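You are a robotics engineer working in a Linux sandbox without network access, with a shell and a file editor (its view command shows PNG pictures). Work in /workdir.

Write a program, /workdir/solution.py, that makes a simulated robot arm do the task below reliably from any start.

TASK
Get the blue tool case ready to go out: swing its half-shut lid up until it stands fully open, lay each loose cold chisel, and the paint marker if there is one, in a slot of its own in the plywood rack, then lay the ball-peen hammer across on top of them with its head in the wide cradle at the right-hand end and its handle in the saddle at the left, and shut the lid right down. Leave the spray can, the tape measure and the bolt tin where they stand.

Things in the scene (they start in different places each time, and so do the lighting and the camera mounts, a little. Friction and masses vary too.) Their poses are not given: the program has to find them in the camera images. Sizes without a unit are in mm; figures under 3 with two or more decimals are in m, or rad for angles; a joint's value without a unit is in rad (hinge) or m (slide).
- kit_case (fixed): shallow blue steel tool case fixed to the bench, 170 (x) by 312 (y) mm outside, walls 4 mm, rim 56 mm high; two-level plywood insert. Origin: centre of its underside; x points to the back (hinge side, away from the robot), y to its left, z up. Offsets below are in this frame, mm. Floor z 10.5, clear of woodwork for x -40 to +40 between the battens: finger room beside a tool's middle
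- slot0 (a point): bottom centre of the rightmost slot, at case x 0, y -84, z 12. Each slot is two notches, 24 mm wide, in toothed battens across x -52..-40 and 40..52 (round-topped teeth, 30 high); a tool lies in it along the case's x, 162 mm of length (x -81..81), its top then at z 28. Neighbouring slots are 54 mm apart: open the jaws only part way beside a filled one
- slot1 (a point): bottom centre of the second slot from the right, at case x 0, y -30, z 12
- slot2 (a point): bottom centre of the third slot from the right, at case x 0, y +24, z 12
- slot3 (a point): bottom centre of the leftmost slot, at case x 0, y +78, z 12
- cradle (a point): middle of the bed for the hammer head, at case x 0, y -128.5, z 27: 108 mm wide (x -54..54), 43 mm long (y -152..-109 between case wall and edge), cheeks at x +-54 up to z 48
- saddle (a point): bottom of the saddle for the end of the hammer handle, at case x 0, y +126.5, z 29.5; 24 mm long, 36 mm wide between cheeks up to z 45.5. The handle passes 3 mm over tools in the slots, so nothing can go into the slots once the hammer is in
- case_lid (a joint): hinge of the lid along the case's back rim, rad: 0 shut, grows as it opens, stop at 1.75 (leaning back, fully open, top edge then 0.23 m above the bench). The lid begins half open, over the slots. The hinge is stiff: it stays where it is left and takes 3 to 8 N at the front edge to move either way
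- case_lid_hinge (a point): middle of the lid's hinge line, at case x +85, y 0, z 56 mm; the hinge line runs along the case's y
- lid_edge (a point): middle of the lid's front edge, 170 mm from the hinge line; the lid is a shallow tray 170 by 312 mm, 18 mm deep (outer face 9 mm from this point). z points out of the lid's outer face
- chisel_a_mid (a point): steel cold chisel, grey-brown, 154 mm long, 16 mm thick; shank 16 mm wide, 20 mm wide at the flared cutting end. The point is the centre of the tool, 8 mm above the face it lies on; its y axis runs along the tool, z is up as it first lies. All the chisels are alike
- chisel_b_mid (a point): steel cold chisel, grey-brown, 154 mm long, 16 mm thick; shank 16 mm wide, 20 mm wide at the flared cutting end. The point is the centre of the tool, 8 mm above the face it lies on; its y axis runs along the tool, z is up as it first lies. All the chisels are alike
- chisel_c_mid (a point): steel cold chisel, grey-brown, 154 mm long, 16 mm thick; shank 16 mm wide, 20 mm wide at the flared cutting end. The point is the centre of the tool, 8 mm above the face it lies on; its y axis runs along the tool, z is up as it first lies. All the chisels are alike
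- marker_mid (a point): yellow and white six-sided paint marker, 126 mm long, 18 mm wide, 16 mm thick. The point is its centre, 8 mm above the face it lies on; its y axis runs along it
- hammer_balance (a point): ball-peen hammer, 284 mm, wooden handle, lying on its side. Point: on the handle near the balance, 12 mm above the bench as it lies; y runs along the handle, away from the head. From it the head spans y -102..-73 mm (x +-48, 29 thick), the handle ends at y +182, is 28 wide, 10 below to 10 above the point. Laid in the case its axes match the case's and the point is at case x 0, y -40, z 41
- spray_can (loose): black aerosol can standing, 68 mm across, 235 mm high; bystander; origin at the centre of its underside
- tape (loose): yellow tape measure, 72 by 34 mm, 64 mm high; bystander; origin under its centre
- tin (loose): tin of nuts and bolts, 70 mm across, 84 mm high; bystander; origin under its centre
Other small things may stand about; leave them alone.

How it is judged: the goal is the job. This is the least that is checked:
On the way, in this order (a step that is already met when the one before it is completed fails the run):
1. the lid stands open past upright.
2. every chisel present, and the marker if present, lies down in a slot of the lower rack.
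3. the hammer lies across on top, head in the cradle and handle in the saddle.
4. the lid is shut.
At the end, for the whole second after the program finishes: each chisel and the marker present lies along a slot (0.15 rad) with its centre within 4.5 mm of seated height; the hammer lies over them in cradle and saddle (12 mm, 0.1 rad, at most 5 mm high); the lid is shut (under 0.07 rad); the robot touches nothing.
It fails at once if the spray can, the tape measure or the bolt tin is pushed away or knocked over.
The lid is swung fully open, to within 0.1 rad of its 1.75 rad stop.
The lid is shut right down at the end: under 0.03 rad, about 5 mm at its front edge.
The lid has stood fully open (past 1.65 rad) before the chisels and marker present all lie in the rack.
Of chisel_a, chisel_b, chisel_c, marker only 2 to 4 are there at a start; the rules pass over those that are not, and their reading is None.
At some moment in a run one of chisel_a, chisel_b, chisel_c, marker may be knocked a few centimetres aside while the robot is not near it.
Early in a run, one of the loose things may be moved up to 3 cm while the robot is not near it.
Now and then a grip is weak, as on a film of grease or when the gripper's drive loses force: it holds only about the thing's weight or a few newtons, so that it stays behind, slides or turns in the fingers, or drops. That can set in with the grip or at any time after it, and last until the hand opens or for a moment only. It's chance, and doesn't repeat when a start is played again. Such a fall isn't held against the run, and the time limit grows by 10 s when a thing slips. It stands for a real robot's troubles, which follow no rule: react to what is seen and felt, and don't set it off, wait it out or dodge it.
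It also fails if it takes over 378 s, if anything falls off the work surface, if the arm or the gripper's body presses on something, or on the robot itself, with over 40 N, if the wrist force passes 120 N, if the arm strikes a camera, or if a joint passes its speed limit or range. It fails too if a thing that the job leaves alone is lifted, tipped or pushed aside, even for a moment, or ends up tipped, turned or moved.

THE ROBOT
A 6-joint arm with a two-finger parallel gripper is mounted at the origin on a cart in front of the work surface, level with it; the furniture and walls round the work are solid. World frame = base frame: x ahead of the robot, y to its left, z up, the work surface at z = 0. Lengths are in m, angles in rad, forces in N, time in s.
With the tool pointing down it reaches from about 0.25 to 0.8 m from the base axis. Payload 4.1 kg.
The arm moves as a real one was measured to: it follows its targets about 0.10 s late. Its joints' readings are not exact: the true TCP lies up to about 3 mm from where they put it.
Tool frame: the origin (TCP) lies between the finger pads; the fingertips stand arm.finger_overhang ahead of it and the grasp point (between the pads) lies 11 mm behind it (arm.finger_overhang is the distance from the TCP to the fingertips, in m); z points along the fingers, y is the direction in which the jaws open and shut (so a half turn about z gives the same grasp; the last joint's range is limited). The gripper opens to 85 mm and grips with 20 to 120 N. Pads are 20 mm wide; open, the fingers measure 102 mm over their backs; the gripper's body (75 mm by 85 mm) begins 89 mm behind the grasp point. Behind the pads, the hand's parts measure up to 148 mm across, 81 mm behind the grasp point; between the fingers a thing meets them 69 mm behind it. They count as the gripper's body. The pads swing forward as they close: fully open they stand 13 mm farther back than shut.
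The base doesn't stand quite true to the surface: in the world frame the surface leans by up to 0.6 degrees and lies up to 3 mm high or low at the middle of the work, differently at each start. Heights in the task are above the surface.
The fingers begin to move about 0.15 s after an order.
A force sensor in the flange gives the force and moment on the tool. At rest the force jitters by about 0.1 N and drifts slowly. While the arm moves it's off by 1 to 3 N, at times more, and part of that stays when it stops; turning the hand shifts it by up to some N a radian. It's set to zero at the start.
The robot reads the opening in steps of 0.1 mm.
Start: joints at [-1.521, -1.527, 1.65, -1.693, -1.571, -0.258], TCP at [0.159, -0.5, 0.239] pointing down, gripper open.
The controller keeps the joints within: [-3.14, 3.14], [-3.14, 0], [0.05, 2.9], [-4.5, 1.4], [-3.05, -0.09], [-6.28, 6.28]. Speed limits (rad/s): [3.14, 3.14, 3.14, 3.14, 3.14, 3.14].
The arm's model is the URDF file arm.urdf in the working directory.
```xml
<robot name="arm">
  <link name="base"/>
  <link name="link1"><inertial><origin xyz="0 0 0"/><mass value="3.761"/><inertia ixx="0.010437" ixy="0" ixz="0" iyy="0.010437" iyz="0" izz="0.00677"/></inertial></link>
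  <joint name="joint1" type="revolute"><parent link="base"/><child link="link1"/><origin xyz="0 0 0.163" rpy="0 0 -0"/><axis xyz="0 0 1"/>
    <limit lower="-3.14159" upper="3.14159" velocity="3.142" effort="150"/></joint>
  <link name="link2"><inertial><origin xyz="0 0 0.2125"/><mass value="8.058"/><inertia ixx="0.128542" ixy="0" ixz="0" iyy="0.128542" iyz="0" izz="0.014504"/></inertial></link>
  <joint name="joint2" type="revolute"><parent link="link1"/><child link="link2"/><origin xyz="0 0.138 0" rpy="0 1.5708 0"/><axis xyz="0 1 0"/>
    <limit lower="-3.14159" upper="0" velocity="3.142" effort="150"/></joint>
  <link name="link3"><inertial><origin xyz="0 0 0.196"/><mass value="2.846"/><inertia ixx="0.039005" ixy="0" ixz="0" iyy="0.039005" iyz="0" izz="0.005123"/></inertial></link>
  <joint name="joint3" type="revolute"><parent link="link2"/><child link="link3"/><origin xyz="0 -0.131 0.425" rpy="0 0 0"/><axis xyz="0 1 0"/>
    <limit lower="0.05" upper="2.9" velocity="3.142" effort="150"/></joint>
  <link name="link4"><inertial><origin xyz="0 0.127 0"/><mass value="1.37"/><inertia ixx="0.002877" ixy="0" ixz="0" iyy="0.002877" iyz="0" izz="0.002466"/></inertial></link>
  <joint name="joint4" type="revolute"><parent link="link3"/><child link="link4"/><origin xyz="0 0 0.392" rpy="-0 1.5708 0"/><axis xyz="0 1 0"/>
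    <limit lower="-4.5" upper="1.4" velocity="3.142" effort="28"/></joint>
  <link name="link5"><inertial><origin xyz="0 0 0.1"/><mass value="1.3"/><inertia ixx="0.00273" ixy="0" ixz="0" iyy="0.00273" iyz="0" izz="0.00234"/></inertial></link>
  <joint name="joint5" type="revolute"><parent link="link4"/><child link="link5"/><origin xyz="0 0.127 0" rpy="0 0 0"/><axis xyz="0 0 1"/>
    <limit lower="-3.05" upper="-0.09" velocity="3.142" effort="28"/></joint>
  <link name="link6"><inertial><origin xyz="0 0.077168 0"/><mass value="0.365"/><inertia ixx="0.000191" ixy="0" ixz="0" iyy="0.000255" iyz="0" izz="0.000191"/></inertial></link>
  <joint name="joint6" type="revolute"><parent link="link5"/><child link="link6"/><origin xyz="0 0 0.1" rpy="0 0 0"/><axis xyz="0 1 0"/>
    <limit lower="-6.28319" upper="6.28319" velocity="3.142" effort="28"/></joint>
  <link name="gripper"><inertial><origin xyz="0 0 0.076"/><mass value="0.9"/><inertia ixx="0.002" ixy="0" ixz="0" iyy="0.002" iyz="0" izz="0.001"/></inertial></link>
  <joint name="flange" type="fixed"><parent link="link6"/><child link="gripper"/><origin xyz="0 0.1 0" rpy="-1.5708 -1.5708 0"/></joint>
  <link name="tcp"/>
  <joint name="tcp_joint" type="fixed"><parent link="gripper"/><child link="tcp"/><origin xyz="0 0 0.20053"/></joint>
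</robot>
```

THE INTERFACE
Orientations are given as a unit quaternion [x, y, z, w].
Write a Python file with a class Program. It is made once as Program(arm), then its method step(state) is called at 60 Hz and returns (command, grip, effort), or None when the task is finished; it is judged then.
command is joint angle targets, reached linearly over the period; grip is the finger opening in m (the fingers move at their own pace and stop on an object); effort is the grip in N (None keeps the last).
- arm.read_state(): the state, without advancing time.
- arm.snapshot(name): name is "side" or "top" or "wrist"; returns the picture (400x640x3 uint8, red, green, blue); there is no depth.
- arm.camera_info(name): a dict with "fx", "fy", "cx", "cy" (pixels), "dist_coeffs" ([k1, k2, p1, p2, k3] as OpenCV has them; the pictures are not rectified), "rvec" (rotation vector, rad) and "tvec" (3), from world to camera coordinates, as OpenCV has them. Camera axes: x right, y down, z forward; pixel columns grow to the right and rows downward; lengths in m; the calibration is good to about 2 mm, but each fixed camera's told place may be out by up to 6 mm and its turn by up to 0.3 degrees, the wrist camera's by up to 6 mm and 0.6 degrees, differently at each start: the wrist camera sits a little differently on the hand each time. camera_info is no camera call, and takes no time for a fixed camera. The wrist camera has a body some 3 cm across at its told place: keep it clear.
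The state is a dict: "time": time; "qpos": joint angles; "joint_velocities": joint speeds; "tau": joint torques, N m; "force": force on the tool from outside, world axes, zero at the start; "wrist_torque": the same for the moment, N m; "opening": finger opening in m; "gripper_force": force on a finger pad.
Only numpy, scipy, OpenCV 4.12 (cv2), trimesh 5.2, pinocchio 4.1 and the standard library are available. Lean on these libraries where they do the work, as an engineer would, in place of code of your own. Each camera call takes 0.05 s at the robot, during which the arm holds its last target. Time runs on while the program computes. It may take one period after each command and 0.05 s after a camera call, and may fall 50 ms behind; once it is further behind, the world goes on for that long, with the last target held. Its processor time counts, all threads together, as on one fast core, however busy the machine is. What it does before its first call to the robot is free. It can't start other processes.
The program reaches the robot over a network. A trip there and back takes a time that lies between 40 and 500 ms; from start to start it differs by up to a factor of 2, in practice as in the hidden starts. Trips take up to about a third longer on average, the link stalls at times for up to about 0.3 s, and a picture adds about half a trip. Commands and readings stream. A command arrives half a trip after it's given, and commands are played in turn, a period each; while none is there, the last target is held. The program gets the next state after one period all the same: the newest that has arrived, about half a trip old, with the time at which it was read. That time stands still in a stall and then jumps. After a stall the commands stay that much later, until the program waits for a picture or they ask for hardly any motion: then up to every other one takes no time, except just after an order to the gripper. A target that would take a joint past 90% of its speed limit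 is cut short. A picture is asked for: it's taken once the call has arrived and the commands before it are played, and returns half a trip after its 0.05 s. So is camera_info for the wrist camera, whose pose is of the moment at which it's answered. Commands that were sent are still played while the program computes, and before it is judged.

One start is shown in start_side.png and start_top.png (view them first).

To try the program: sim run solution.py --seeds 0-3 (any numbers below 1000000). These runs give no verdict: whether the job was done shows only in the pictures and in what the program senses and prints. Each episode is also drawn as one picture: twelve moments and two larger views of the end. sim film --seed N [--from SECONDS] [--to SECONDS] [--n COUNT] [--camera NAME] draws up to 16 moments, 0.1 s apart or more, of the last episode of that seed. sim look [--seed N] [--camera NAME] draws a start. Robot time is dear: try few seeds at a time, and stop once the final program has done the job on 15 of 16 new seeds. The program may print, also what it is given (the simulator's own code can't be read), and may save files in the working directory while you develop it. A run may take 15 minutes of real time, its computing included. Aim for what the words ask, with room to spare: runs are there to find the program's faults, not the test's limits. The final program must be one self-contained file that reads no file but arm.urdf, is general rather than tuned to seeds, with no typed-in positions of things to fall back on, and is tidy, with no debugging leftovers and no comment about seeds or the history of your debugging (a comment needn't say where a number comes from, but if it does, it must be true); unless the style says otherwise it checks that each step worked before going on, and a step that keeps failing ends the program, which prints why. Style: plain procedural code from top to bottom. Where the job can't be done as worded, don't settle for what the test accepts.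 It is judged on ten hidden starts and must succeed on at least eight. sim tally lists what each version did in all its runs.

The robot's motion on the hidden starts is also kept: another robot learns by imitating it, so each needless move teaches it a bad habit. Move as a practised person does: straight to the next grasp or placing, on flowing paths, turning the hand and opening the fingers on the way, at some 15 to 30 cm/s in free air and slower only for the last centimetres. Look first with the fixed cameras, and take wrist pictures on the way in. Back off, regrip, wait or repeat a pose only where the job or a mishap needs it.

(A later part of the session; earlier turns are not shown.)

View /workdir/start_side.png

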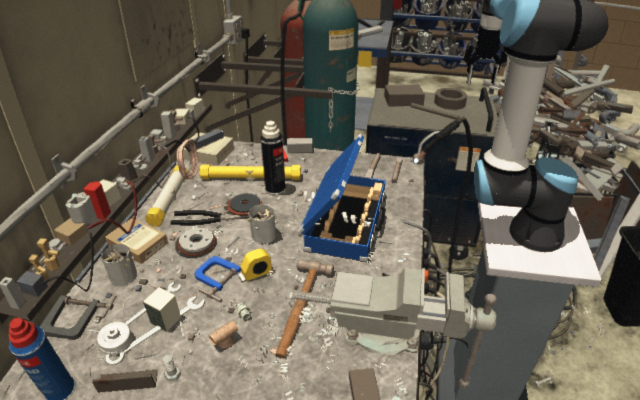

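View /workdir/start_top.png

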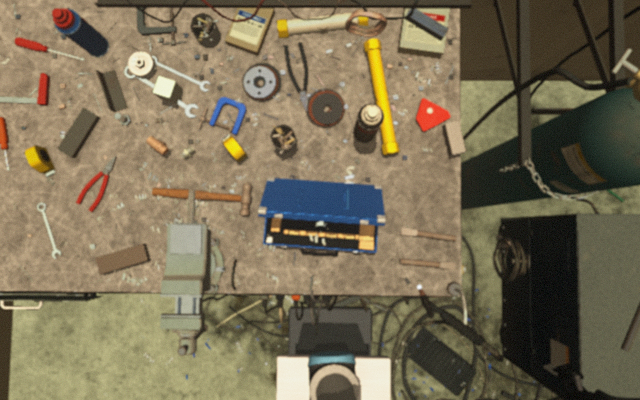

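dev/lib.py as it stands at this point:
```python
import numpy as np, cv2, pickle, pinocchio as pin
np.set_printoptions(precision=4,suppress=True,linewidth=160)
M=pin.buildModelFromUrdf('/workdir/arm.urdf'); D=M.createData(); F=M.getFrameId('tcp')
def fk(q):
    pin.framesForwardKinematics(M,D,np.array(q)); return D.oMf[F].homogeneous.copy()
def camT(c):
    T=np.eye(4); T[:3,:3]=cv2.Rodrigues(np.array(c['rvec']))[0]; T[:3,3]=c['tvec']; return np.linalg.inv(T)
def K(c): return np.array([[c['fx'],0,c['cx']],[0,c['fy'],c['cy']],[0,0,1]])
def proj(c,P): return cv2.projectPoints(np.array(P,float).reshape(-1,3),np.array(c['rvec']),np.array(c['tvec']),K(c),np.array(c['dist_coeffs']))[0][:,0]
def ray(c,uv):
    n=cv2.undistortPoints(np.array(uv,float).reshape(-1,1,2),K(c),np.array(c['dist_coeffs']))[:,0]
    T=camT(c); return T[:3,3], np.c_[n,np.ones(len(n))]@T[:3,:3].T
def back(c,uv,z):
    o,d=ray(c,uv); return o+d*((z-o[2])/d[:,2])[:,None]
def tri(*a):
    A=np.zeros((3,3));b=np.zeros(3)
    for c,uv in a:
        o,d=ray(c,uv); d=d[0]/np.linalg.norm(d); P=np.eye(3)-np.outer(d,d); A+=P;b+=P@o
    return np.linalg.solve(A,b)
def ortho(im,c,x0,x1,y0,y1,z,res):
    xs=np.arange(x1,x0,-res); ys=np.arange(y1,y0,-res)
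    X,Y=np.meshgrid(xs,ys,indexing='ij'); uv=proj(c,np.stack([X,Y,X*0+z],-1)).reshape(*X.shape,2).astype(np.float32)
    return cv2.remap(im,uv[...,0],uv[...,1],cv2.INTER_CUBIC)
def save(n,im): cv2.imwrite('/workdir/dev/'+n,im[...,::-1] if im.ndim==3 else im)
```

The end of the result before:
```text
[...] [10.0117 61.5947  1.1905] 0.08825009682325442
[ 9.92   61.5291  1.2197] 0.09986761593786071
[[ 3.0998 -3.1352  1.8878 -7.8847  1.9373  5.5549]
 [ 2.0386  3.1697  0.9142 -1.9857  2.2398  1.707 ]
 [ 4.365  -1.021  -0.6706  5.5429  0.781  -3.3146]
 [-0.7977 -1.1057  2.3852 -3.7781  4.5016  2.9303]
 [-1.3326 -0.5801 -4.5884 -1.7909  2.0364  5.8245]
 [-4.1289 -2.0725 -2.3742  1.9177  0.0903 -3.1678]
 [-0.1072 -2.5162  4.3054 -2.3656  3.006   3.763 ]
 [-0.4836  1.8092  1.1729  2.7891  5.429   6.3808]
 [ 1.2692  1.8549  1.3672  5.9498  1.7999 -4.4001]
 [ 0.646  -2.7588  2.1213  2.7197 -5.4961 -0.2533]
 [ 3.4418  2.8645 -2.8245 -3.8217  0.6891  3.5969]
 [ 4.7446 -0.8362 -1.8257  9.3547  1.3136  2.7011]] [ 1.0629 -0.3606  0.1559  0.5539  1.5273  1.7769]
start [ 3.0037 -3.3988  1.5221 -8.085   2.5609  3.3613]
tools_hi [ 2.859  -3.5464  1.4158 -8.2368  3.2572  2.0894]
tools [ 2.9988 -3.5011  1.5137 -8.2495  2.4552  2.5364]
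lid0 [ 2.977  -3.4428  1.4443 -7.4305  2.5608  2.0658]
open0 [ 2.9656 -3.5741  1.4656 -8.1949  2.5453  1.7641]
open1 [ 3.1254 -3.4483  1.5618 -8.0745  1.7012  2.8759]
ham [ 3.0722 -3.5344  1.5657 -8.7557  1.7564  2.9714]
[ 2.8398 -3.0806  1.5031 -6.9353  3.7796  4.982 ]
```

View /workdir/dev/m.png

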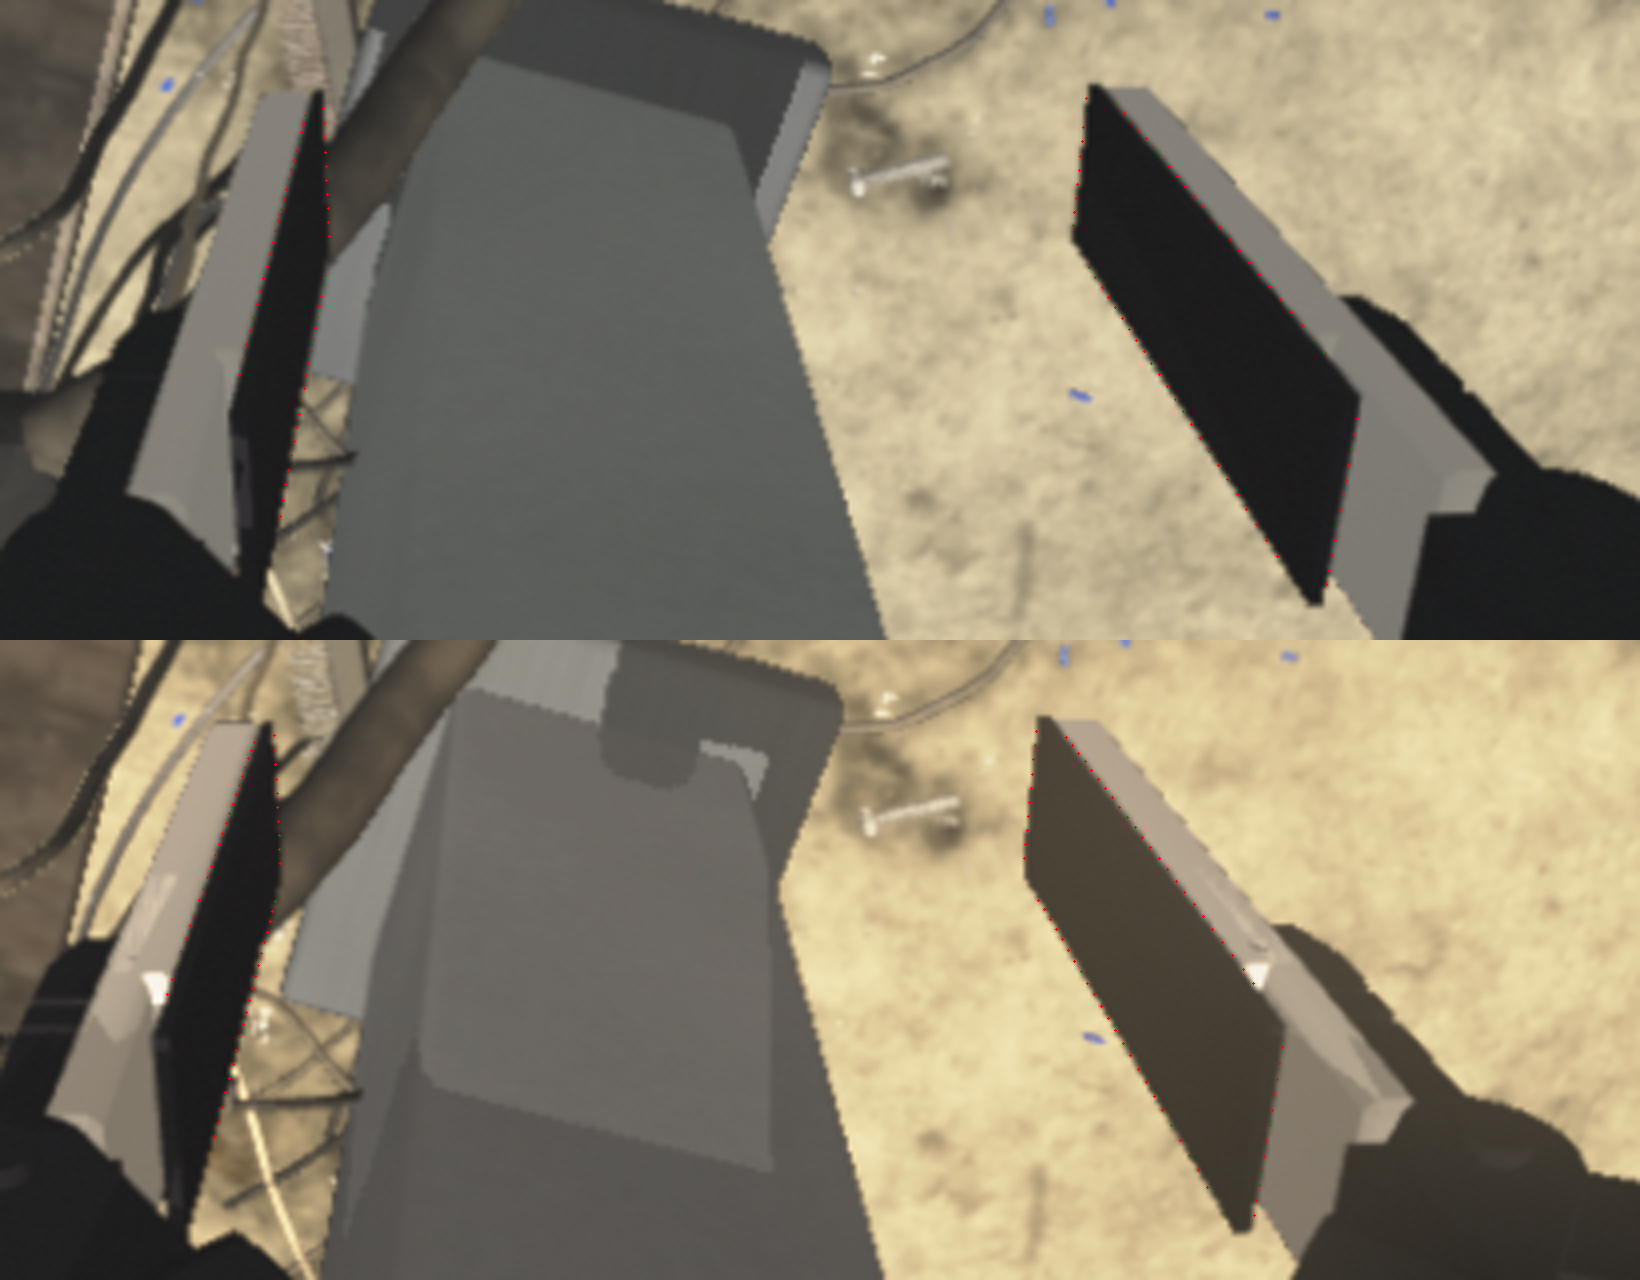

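```bash
cd /workdir/dev; cat > per.py <<'E'
from dataclasses import dataclass, replace
from types import SimpleNamespace

import cv2
import numpy as np
import pinocchio as pin
from scipy.optimize import least_squares
from scipy.spatial.transform import Rotation

cv2.setNumThreads(1)
CASE_HALF = np.array([0.085, 0.156])
WALL, RIM, FLOOR = 0.004, 0.056, 0.0105
LID_LENGTH, LID_DEPTH = 0.170, 0.018
HINGE = np.array([0.085, 0.0, RIM])
PAD_HALF, PAD_LENGTH, PAD_SKIN = 0.00992, 0.0615, 0.0012

def frame(position, rotvec):
    T = np.eye(4)
    T[:3, :3], T[:3, 3] = cv2.Rodrigues(np.array(rotvec, float))[0], position
    return T

def apply(T, points):
    return np.asarray(points) @ T[:3, :3].T + T[:3, 3]

def inverse(T):
    return np.linalg.inv(T)

def project(view, points):
    local = apply(inverse(view.pose), points)
    n = local[..., :2] / np.maximum(local[..., 2:], 1e-3)
    r2 = np.minimum((n * n).sum(-1, keepdims=True), 2.0)
    return n * (1 + view.k1 * r2) * view.focal + view.centre

def sample(image, pixels):
    return cv2.remap(image, np.float32(pixels), None, cv2.INTER_LINEAR, borderValue=0)

def make_view(rgb, info, pose):
    return SimpleNamespace(rgb=np.float32(rgb), pose=pose, focal=np.array([info['fx'], info['fy']]),centre=np.array([info['cx'], info['cy']]), k1=info['dist_coeffs'][0])

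def edge_points(edges, step):
    """edges: (start, end, direction towards the object's side)."""
    rows = []
    for a, b, inward in edges:
        a, b = np.array(a, float), np.array(b, float)
        for u in np.linspace(0.1, 0.9, max(8, int(np.linalg.norm(b - a) / step))):
            p = a + u * (b - a)
            rows.append([p, p + 0.01 * (b - a), p + 0.001 * np.array(inward)])
    return np.array(rows)

def edge_normals(pixels):
    t = pixels[:, 1] - pixels[:, 0]
    n = np.c_[-t[:, 1], t[:, 0]] / np.linalg.norm(t, axis=1, keepdims=True)
    return n * np.sign((n * (pixels[:, 2] - pixels[:, 0])).sum(1, keepdims=True))

def find_edges(rgb, cue, at, normal, reach):
    s = np.arange(-reach, reach + 0.1, 0.5)
    n = normal[:, None]
    line = at[:, None] + s[:, None] * n
    rise = sample(cue, line + n) - sample(cue, line - n)
    at = at + s[rise.argmax(1), None] * normal
    colours = sample(rgb, at[:, None] + np.linspace(-2, 2, 9)[:, None] * n)
    change = colours[:, -1] - colours[:, 0]
    share = np.einsum('ijk,ik->ij', colours - colours[:, :1], change) / ((change ** 2).sum(1, keepdims=True) + 1e-6)
    at = at + (2 - np.trapezoid(share.clip(0, 1), dx=0.5))[:, None] * normal
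    return at, (rise.max(1) > 0.2) & (colours.sum(2).min(1)>0)

def fit_edges(rgb, cue, model, guess, sigma, search):
    p = np.array(guess, float)
    pixels = model(p)
    at, normal = pixels[:, 0], edge_normals(pixels)
    shifts = np.mgrid[-search:search + 1:2, -search:search + 1:2].reshape(2, -1).T
    moved = at + shifts[:, None]
    rise = sample(cue, moved + 2 * normal) - sample(cue, moved - 2 * normal)
    at = at + shifts[rise.clip(-0.3, 0.5).sum(1).argmax()]
    for reach in (5, 3, 2):
        found, good = find_edges(rgb, cue, at, normal, reach)
        def residuals(p):
            return np.r_[((model(p)[:, 0] - found) * normal).sum(1)[good] / (0.15*reach), (p - guess) / sigma]
        fit = least_squares(residuals, p, loss='cauchy', x_scale=sigma, max_nfev=8)
        p = fit.x
        pixels = model(p)
        at, normal = pixels[:, 0], edge_normals(pixels)
    global DBG; DBG=(at,found,good,normal)
    return p, np.sum(abs(fit.fun[:-len(p)]) < 3) / len(at)

def fit_mount(rgb, info, told, opening):
    w, h, t, tip = PAD_HALF, opening / 2, PAD_SKIN, -0.005
    root = tip - PAD_LENGTH
    edges = [((-w, h + t, root), (w, h + t, root), (0, 0, 1))]
    for s in (1, -1):
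        edges += [((w, s * h, tip), (-w, s * h, tip), (0, 0, -1)),
                  ((-w, s * h, tip), (-w, s * h, root), (1, 0, 0)),
                  ((w, s * (h + t), tip), (w, s * (h + t), root), (0, -s, 0))]
    points = edge_points(edges, 0.0025)
    view = make_view(rgb, info, told)
    def model(p):
        view.pose = told @ frame(p[:3], p[3:])
        return project(view, points)
    cue = -np.log(view.rgb.mean(2) + 10)
    p, share = fit_edges(view.rgb, cue, model, np.zeros(6), np.repeat([0.004, 0.006], 3), 22)
    return told @ frame(p[:3], p[3:]), share

def box_outline(low, high, eye):
    """Silhouette edges of an axis-aligned box as seen from eye."""
    ends, edges = np.array([low, high]), []
    facing = np.array([eye < low, eye > high])
    for k, i, j in ((0, 1, 2), (1, 2, 0), (2, 0, 1)):
        for a, b in np.ndindex(2, 2):
            if facing[a, i] != facing[b, j]:
                line = ends.copy()
                line[:, i], line[:, j] = ends[a, i], ends[b, j]
                inward = ends.mean(0) - line.mean(0)
                edges.append((*line, inward / np.linalg.norm(inward)))
    return edges

def lid_frame(angle):
    return frame(HINGE, (0, angle, 0))

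def blueness(view):
    return np.log((view.rgb[..., 2] + 5) / (view.rgb[..., 0] + 5)).clip(0, 0.7)

def case_points(view, case, angle):
    eye = apply(inverse(case), view.pose[:3, 3])
    (hx, hy), (ix, iy) = CASE_HALF, CASE_HALF - WALL
    body = box_outline(np.array([-hx, -hy, 0]), np.array([hx, hy, RIM]), eye)
    body = [e for e in body if min(e[0][0], e[1][0]) < hx]
    z = FLOOR if eye[0] > -ix else RIM
    body += [((-ix, -0.10, z), (-ix, iy, z), (-1, 0, 0)), ((ix, -0.10, FLOOR), (ix, iy, FLOOR), (1, 0, 0))]
    lid = box_outline(np.array([-LID_LENGTH, -hy, 0]), np.array([0, hy, LID_DEPTH]), apply(inverse(lid_frame(angle)), eye))
    return edge_points(body, 0.006), edge_points(lid, 0.008)

def fit_case(view, case, angle, sigma, search):
    body, lid = case_points(view, case, angle)
    def model(p):
        return project(view, apply(case @ frame(p[:3], p[3:6]), np.concatenate([body, apply(lid_frame(p[6]), lid)])))
    p, share = fit_edges(view.rgb, blueness(view), model, np.r_[np.zeros(6), angle], np.array(sigma), search)
    return case @ frame(p[:3], p[3:6]), p[6], share
E
cat > t1.py <<'E'
from lib import *
import per,time
from per import *
d=pickle.load(open('p1.pkl','rb'))
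im,c,st,_=d['start']; told=inverse(fk(st['qpos']))@camT(c)
t=time.time(); X,sh=fit_mount(im,c,told,st['opening']); print(time.time()-t,sh,(X[:3,3]-told[:3,3])*1000,pin.log3(X[:3,:3]@told[:3,:3].T)*1000)
V={k:make_view(d[k][0],d[k][1],fk(d[k][2]['qpos'])@X) for k in ['start','tools_hi','tools','lid0','lid1','open0','open1','ham']}
V['top']=make_view(*d['top'],camT(d['top'][1]))
case=frame([.532,.001,0],[0,0,-.115]); o=[]
for k,a in (('top',1.),('lid0',1.),('lid1',1.),('open0',1.75),('open1',1.75),('tools_hi',1.)):
    t=time.time();C,a,sh=fit_case(V[k],case,a,[.01,.01,.003,.007,.007,.03,.2] if k!='top' else [.01,.01,1e-4,1e-4,1e-4,.03,.2],16); print(k,'%.3f'%(time.time()-t),C[:3,3]*1000,pin.log3(C[:3,:3])*1000,a,sh)
    b=cv2.resize(np.uint8(V[k].rgb),None,fx=1.5,fy=1.5); at,f,g,n=per.DBG
    for u,v,gg,nn in zip(at,f,g,n): cv2.circle(b,tuple(np.int32((u+.5)*1.5)),1,((0,255,0) if abs((u-v)@nn)<.6 else (255,255,0)) if gg else (255,0,0),-1)
    for y in (-.084,-.03,.024,.078):
        for x in (-.046,.046): cv2.polylines(b,[np.int32((project(V[k],apply(C,[[x+i*.006,y+j*.012,.012] for i,j in ((1,1),(1,-1),(-1,-1),(-1,1))]))+.5)*1.5)],True,(255,0,255))
    o.append(b)
save('m.png',np.vstack([np.hstack(o[i*2:i*2+2]) for i in range(3)]))
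o=[]
for k,(x0,y0,z) in (('tools',(.70,-.17,.008)),('tools_hi',(.70,-.17,.008)),('ham',(.70,.56,.012))):
    xs=x0-np.arange(640)*.0005; ys=y0-np.arange(640)*.0005; Xg,Yg=np.meshgrid(xs,ys,indexing='ij')
    b=np.uint8(sample(V[k].rgb,project(V[k],np.stack([Xg,Yg,Xg*0+z],-1))))
    f=cv2.GaussianBlur(np.float32(b),(0,0),1)+3; a=np.log(f[...,0]/f[...,1])
    o.append(np.vstack([b,np.uint8(np.clip((a-.0)*900,0,255))[...,None].repeat(3,2)]))
save('m2.png',np.hstack(o))
E
python3 t1.py
```

View /workdir/dev/m.png

View /workdir/dev/m2.png

```text
0.027625560760498047 1.0 [ 2.957  -3.3679  1.5762] [-7.9055  2.6492  3.3121]
top 0.040 [532.909    2.9003   0.015 ] [   0.0008    0.0018 -117.8003] 1.040695674871901 0.6097560975609756
lid0 0.037 [534.8711   3.429    1.0162] [  -1.4363   -8.5919 -103.132 ] 1.0392600002928993 0.5664739884393064
lid1 0.044 [534.6228   3.4319   0.8732] [   0.8653   -9.4102 -103.0884] 1.0530069372500241 0.5028901734104047
open0 0.041 [534.272    2.3119   0.3122] [   3.204    -4.5353 -104.362 ] 1.759465421967292 0.6951219512195121
open1 0.043 [533.8474   3.1827   0.8398] [  -3.3144   -7.542  -104.35  ] 1.7534693313150123 0.5751445086705202
tools_hi 0.040 [529.9851   3.6594  -0.6042] [   5.3989    1.2657 -102.7967] 1.0332363386749797 0.26112759643916916
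```

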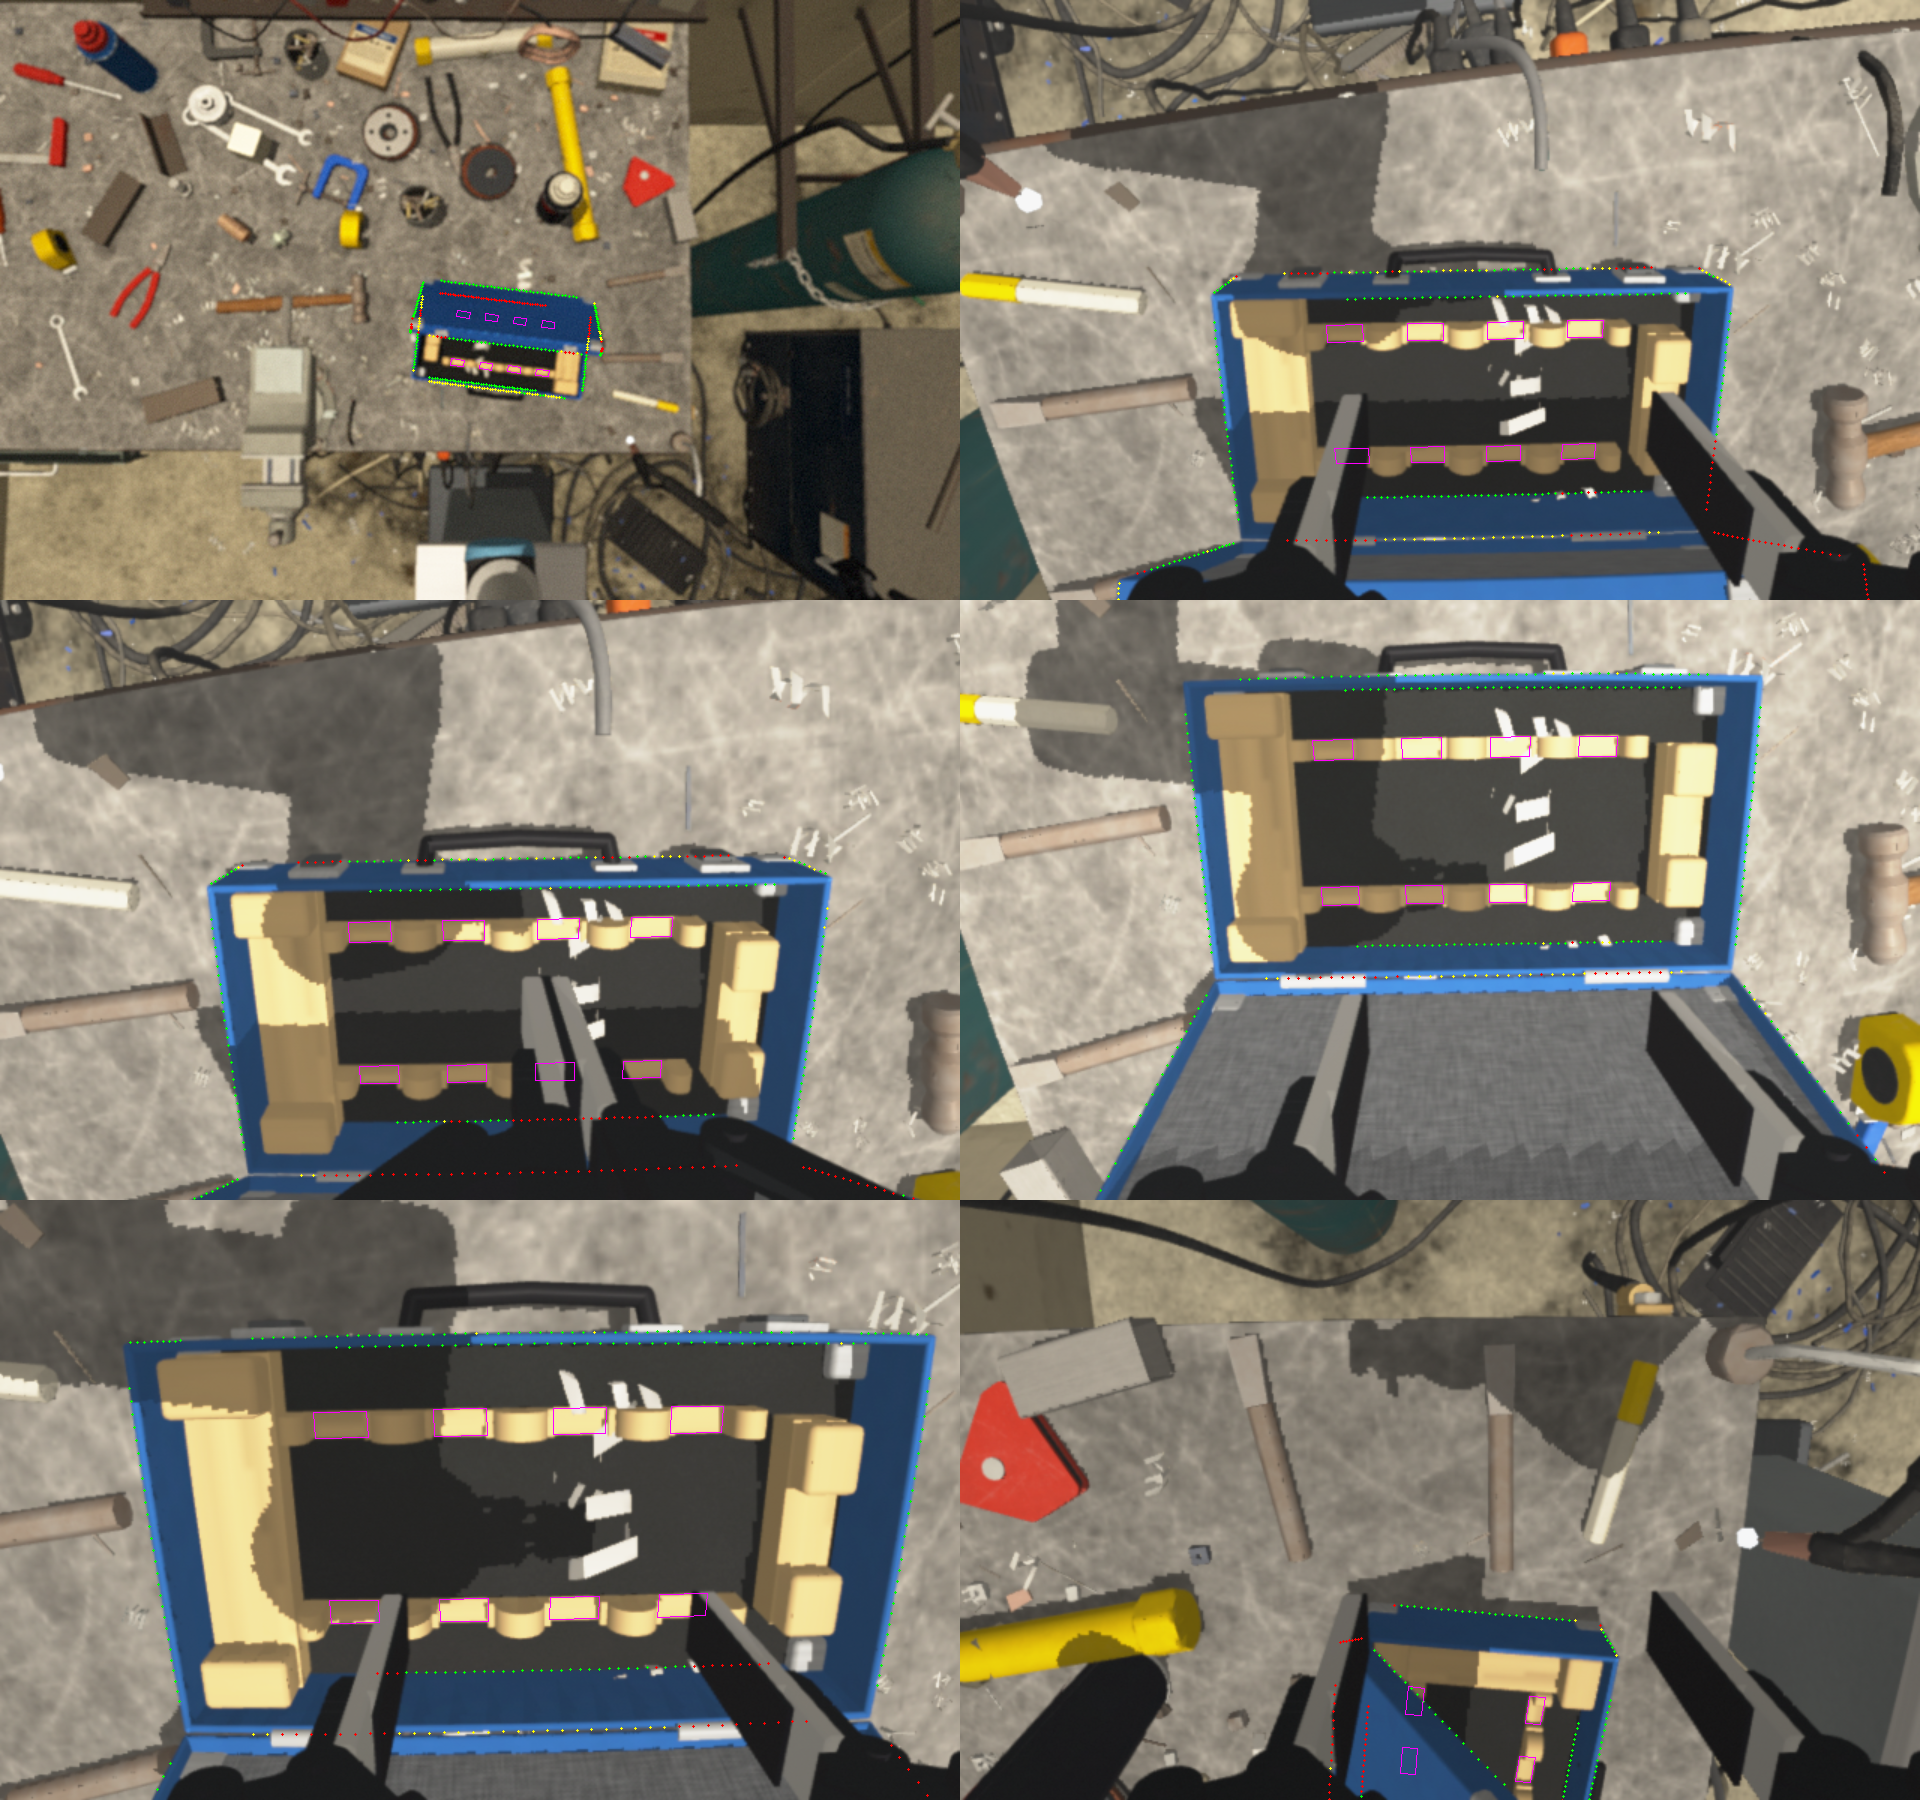

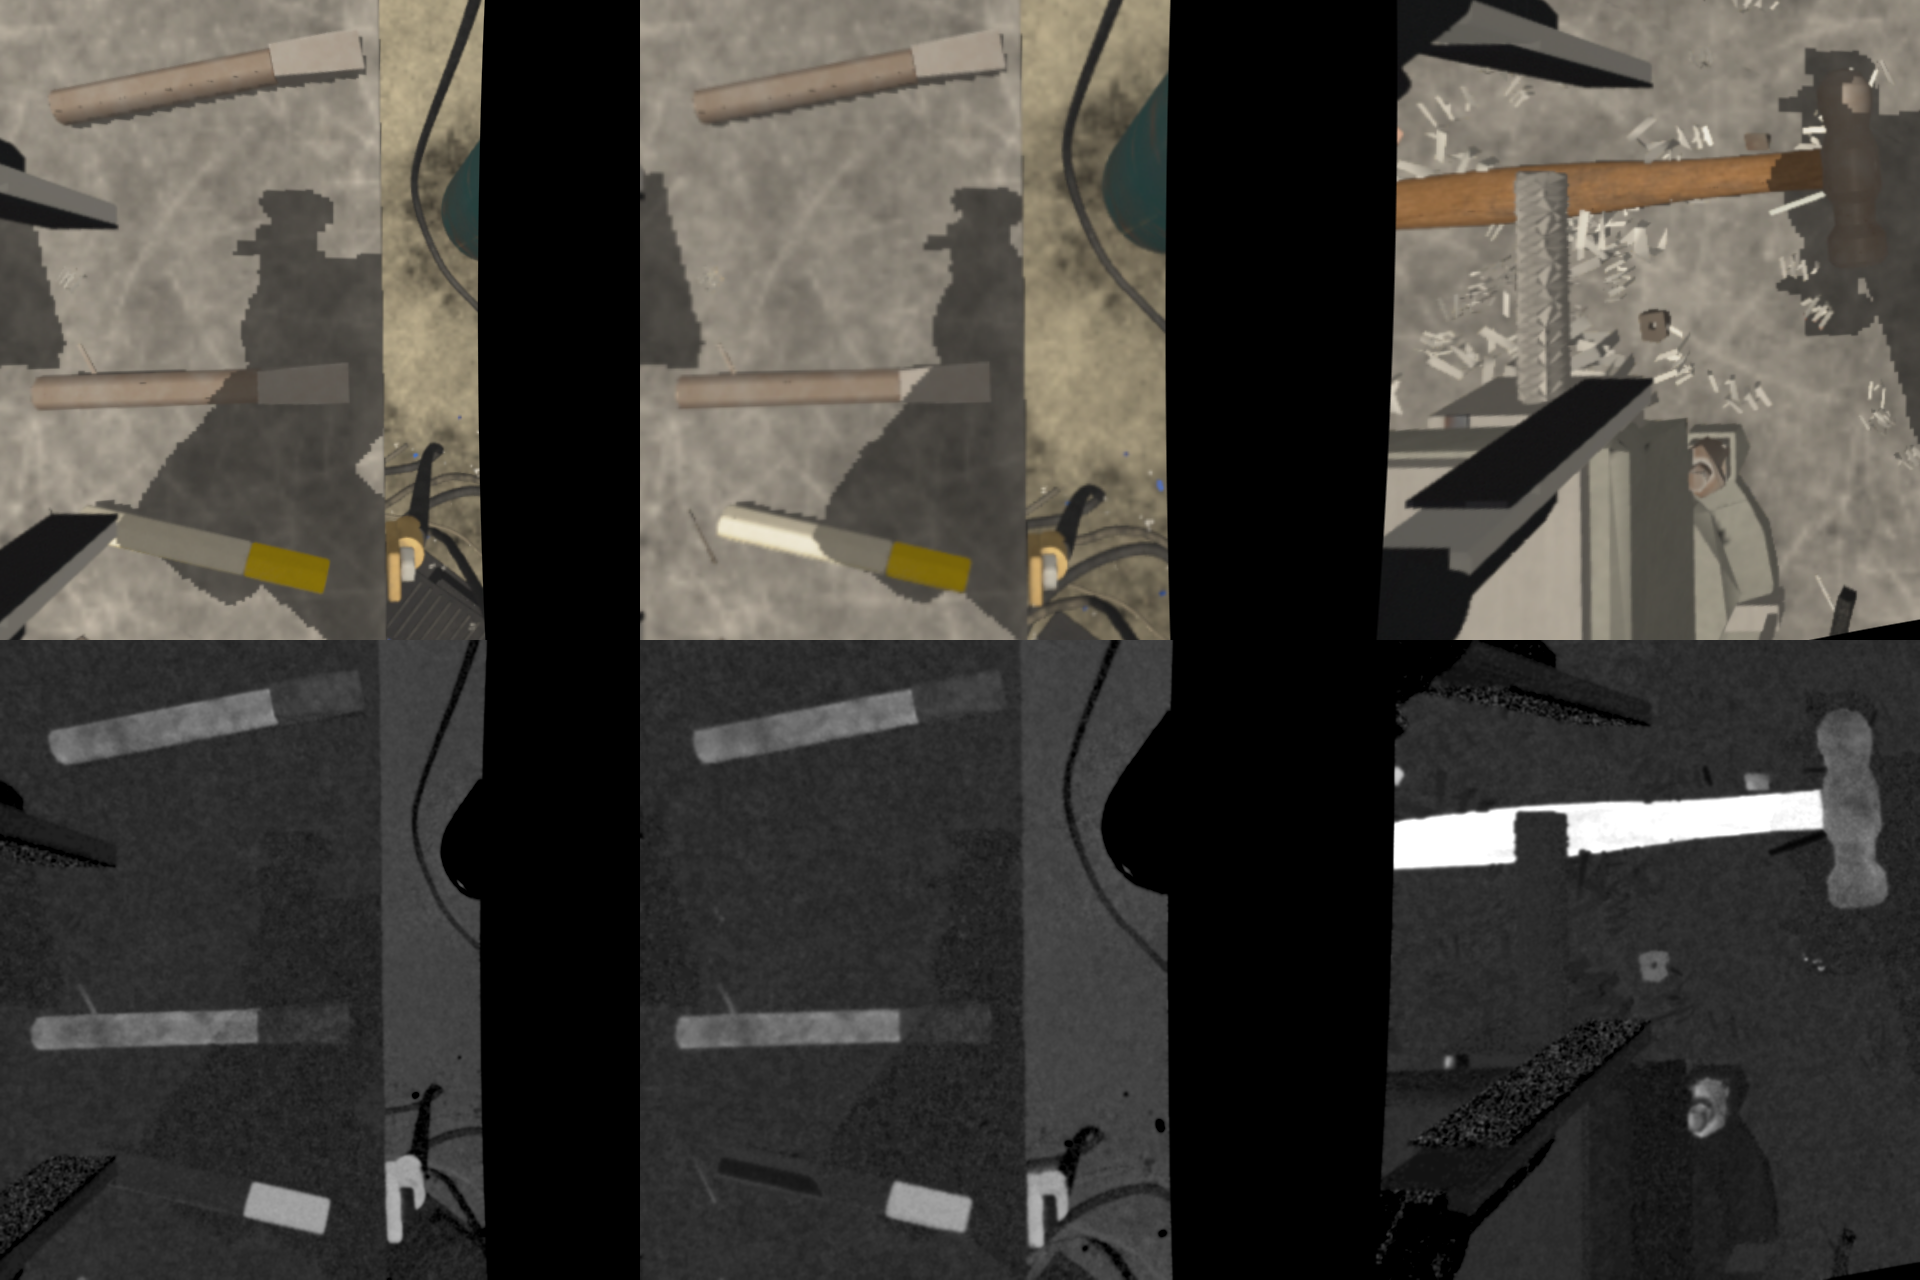

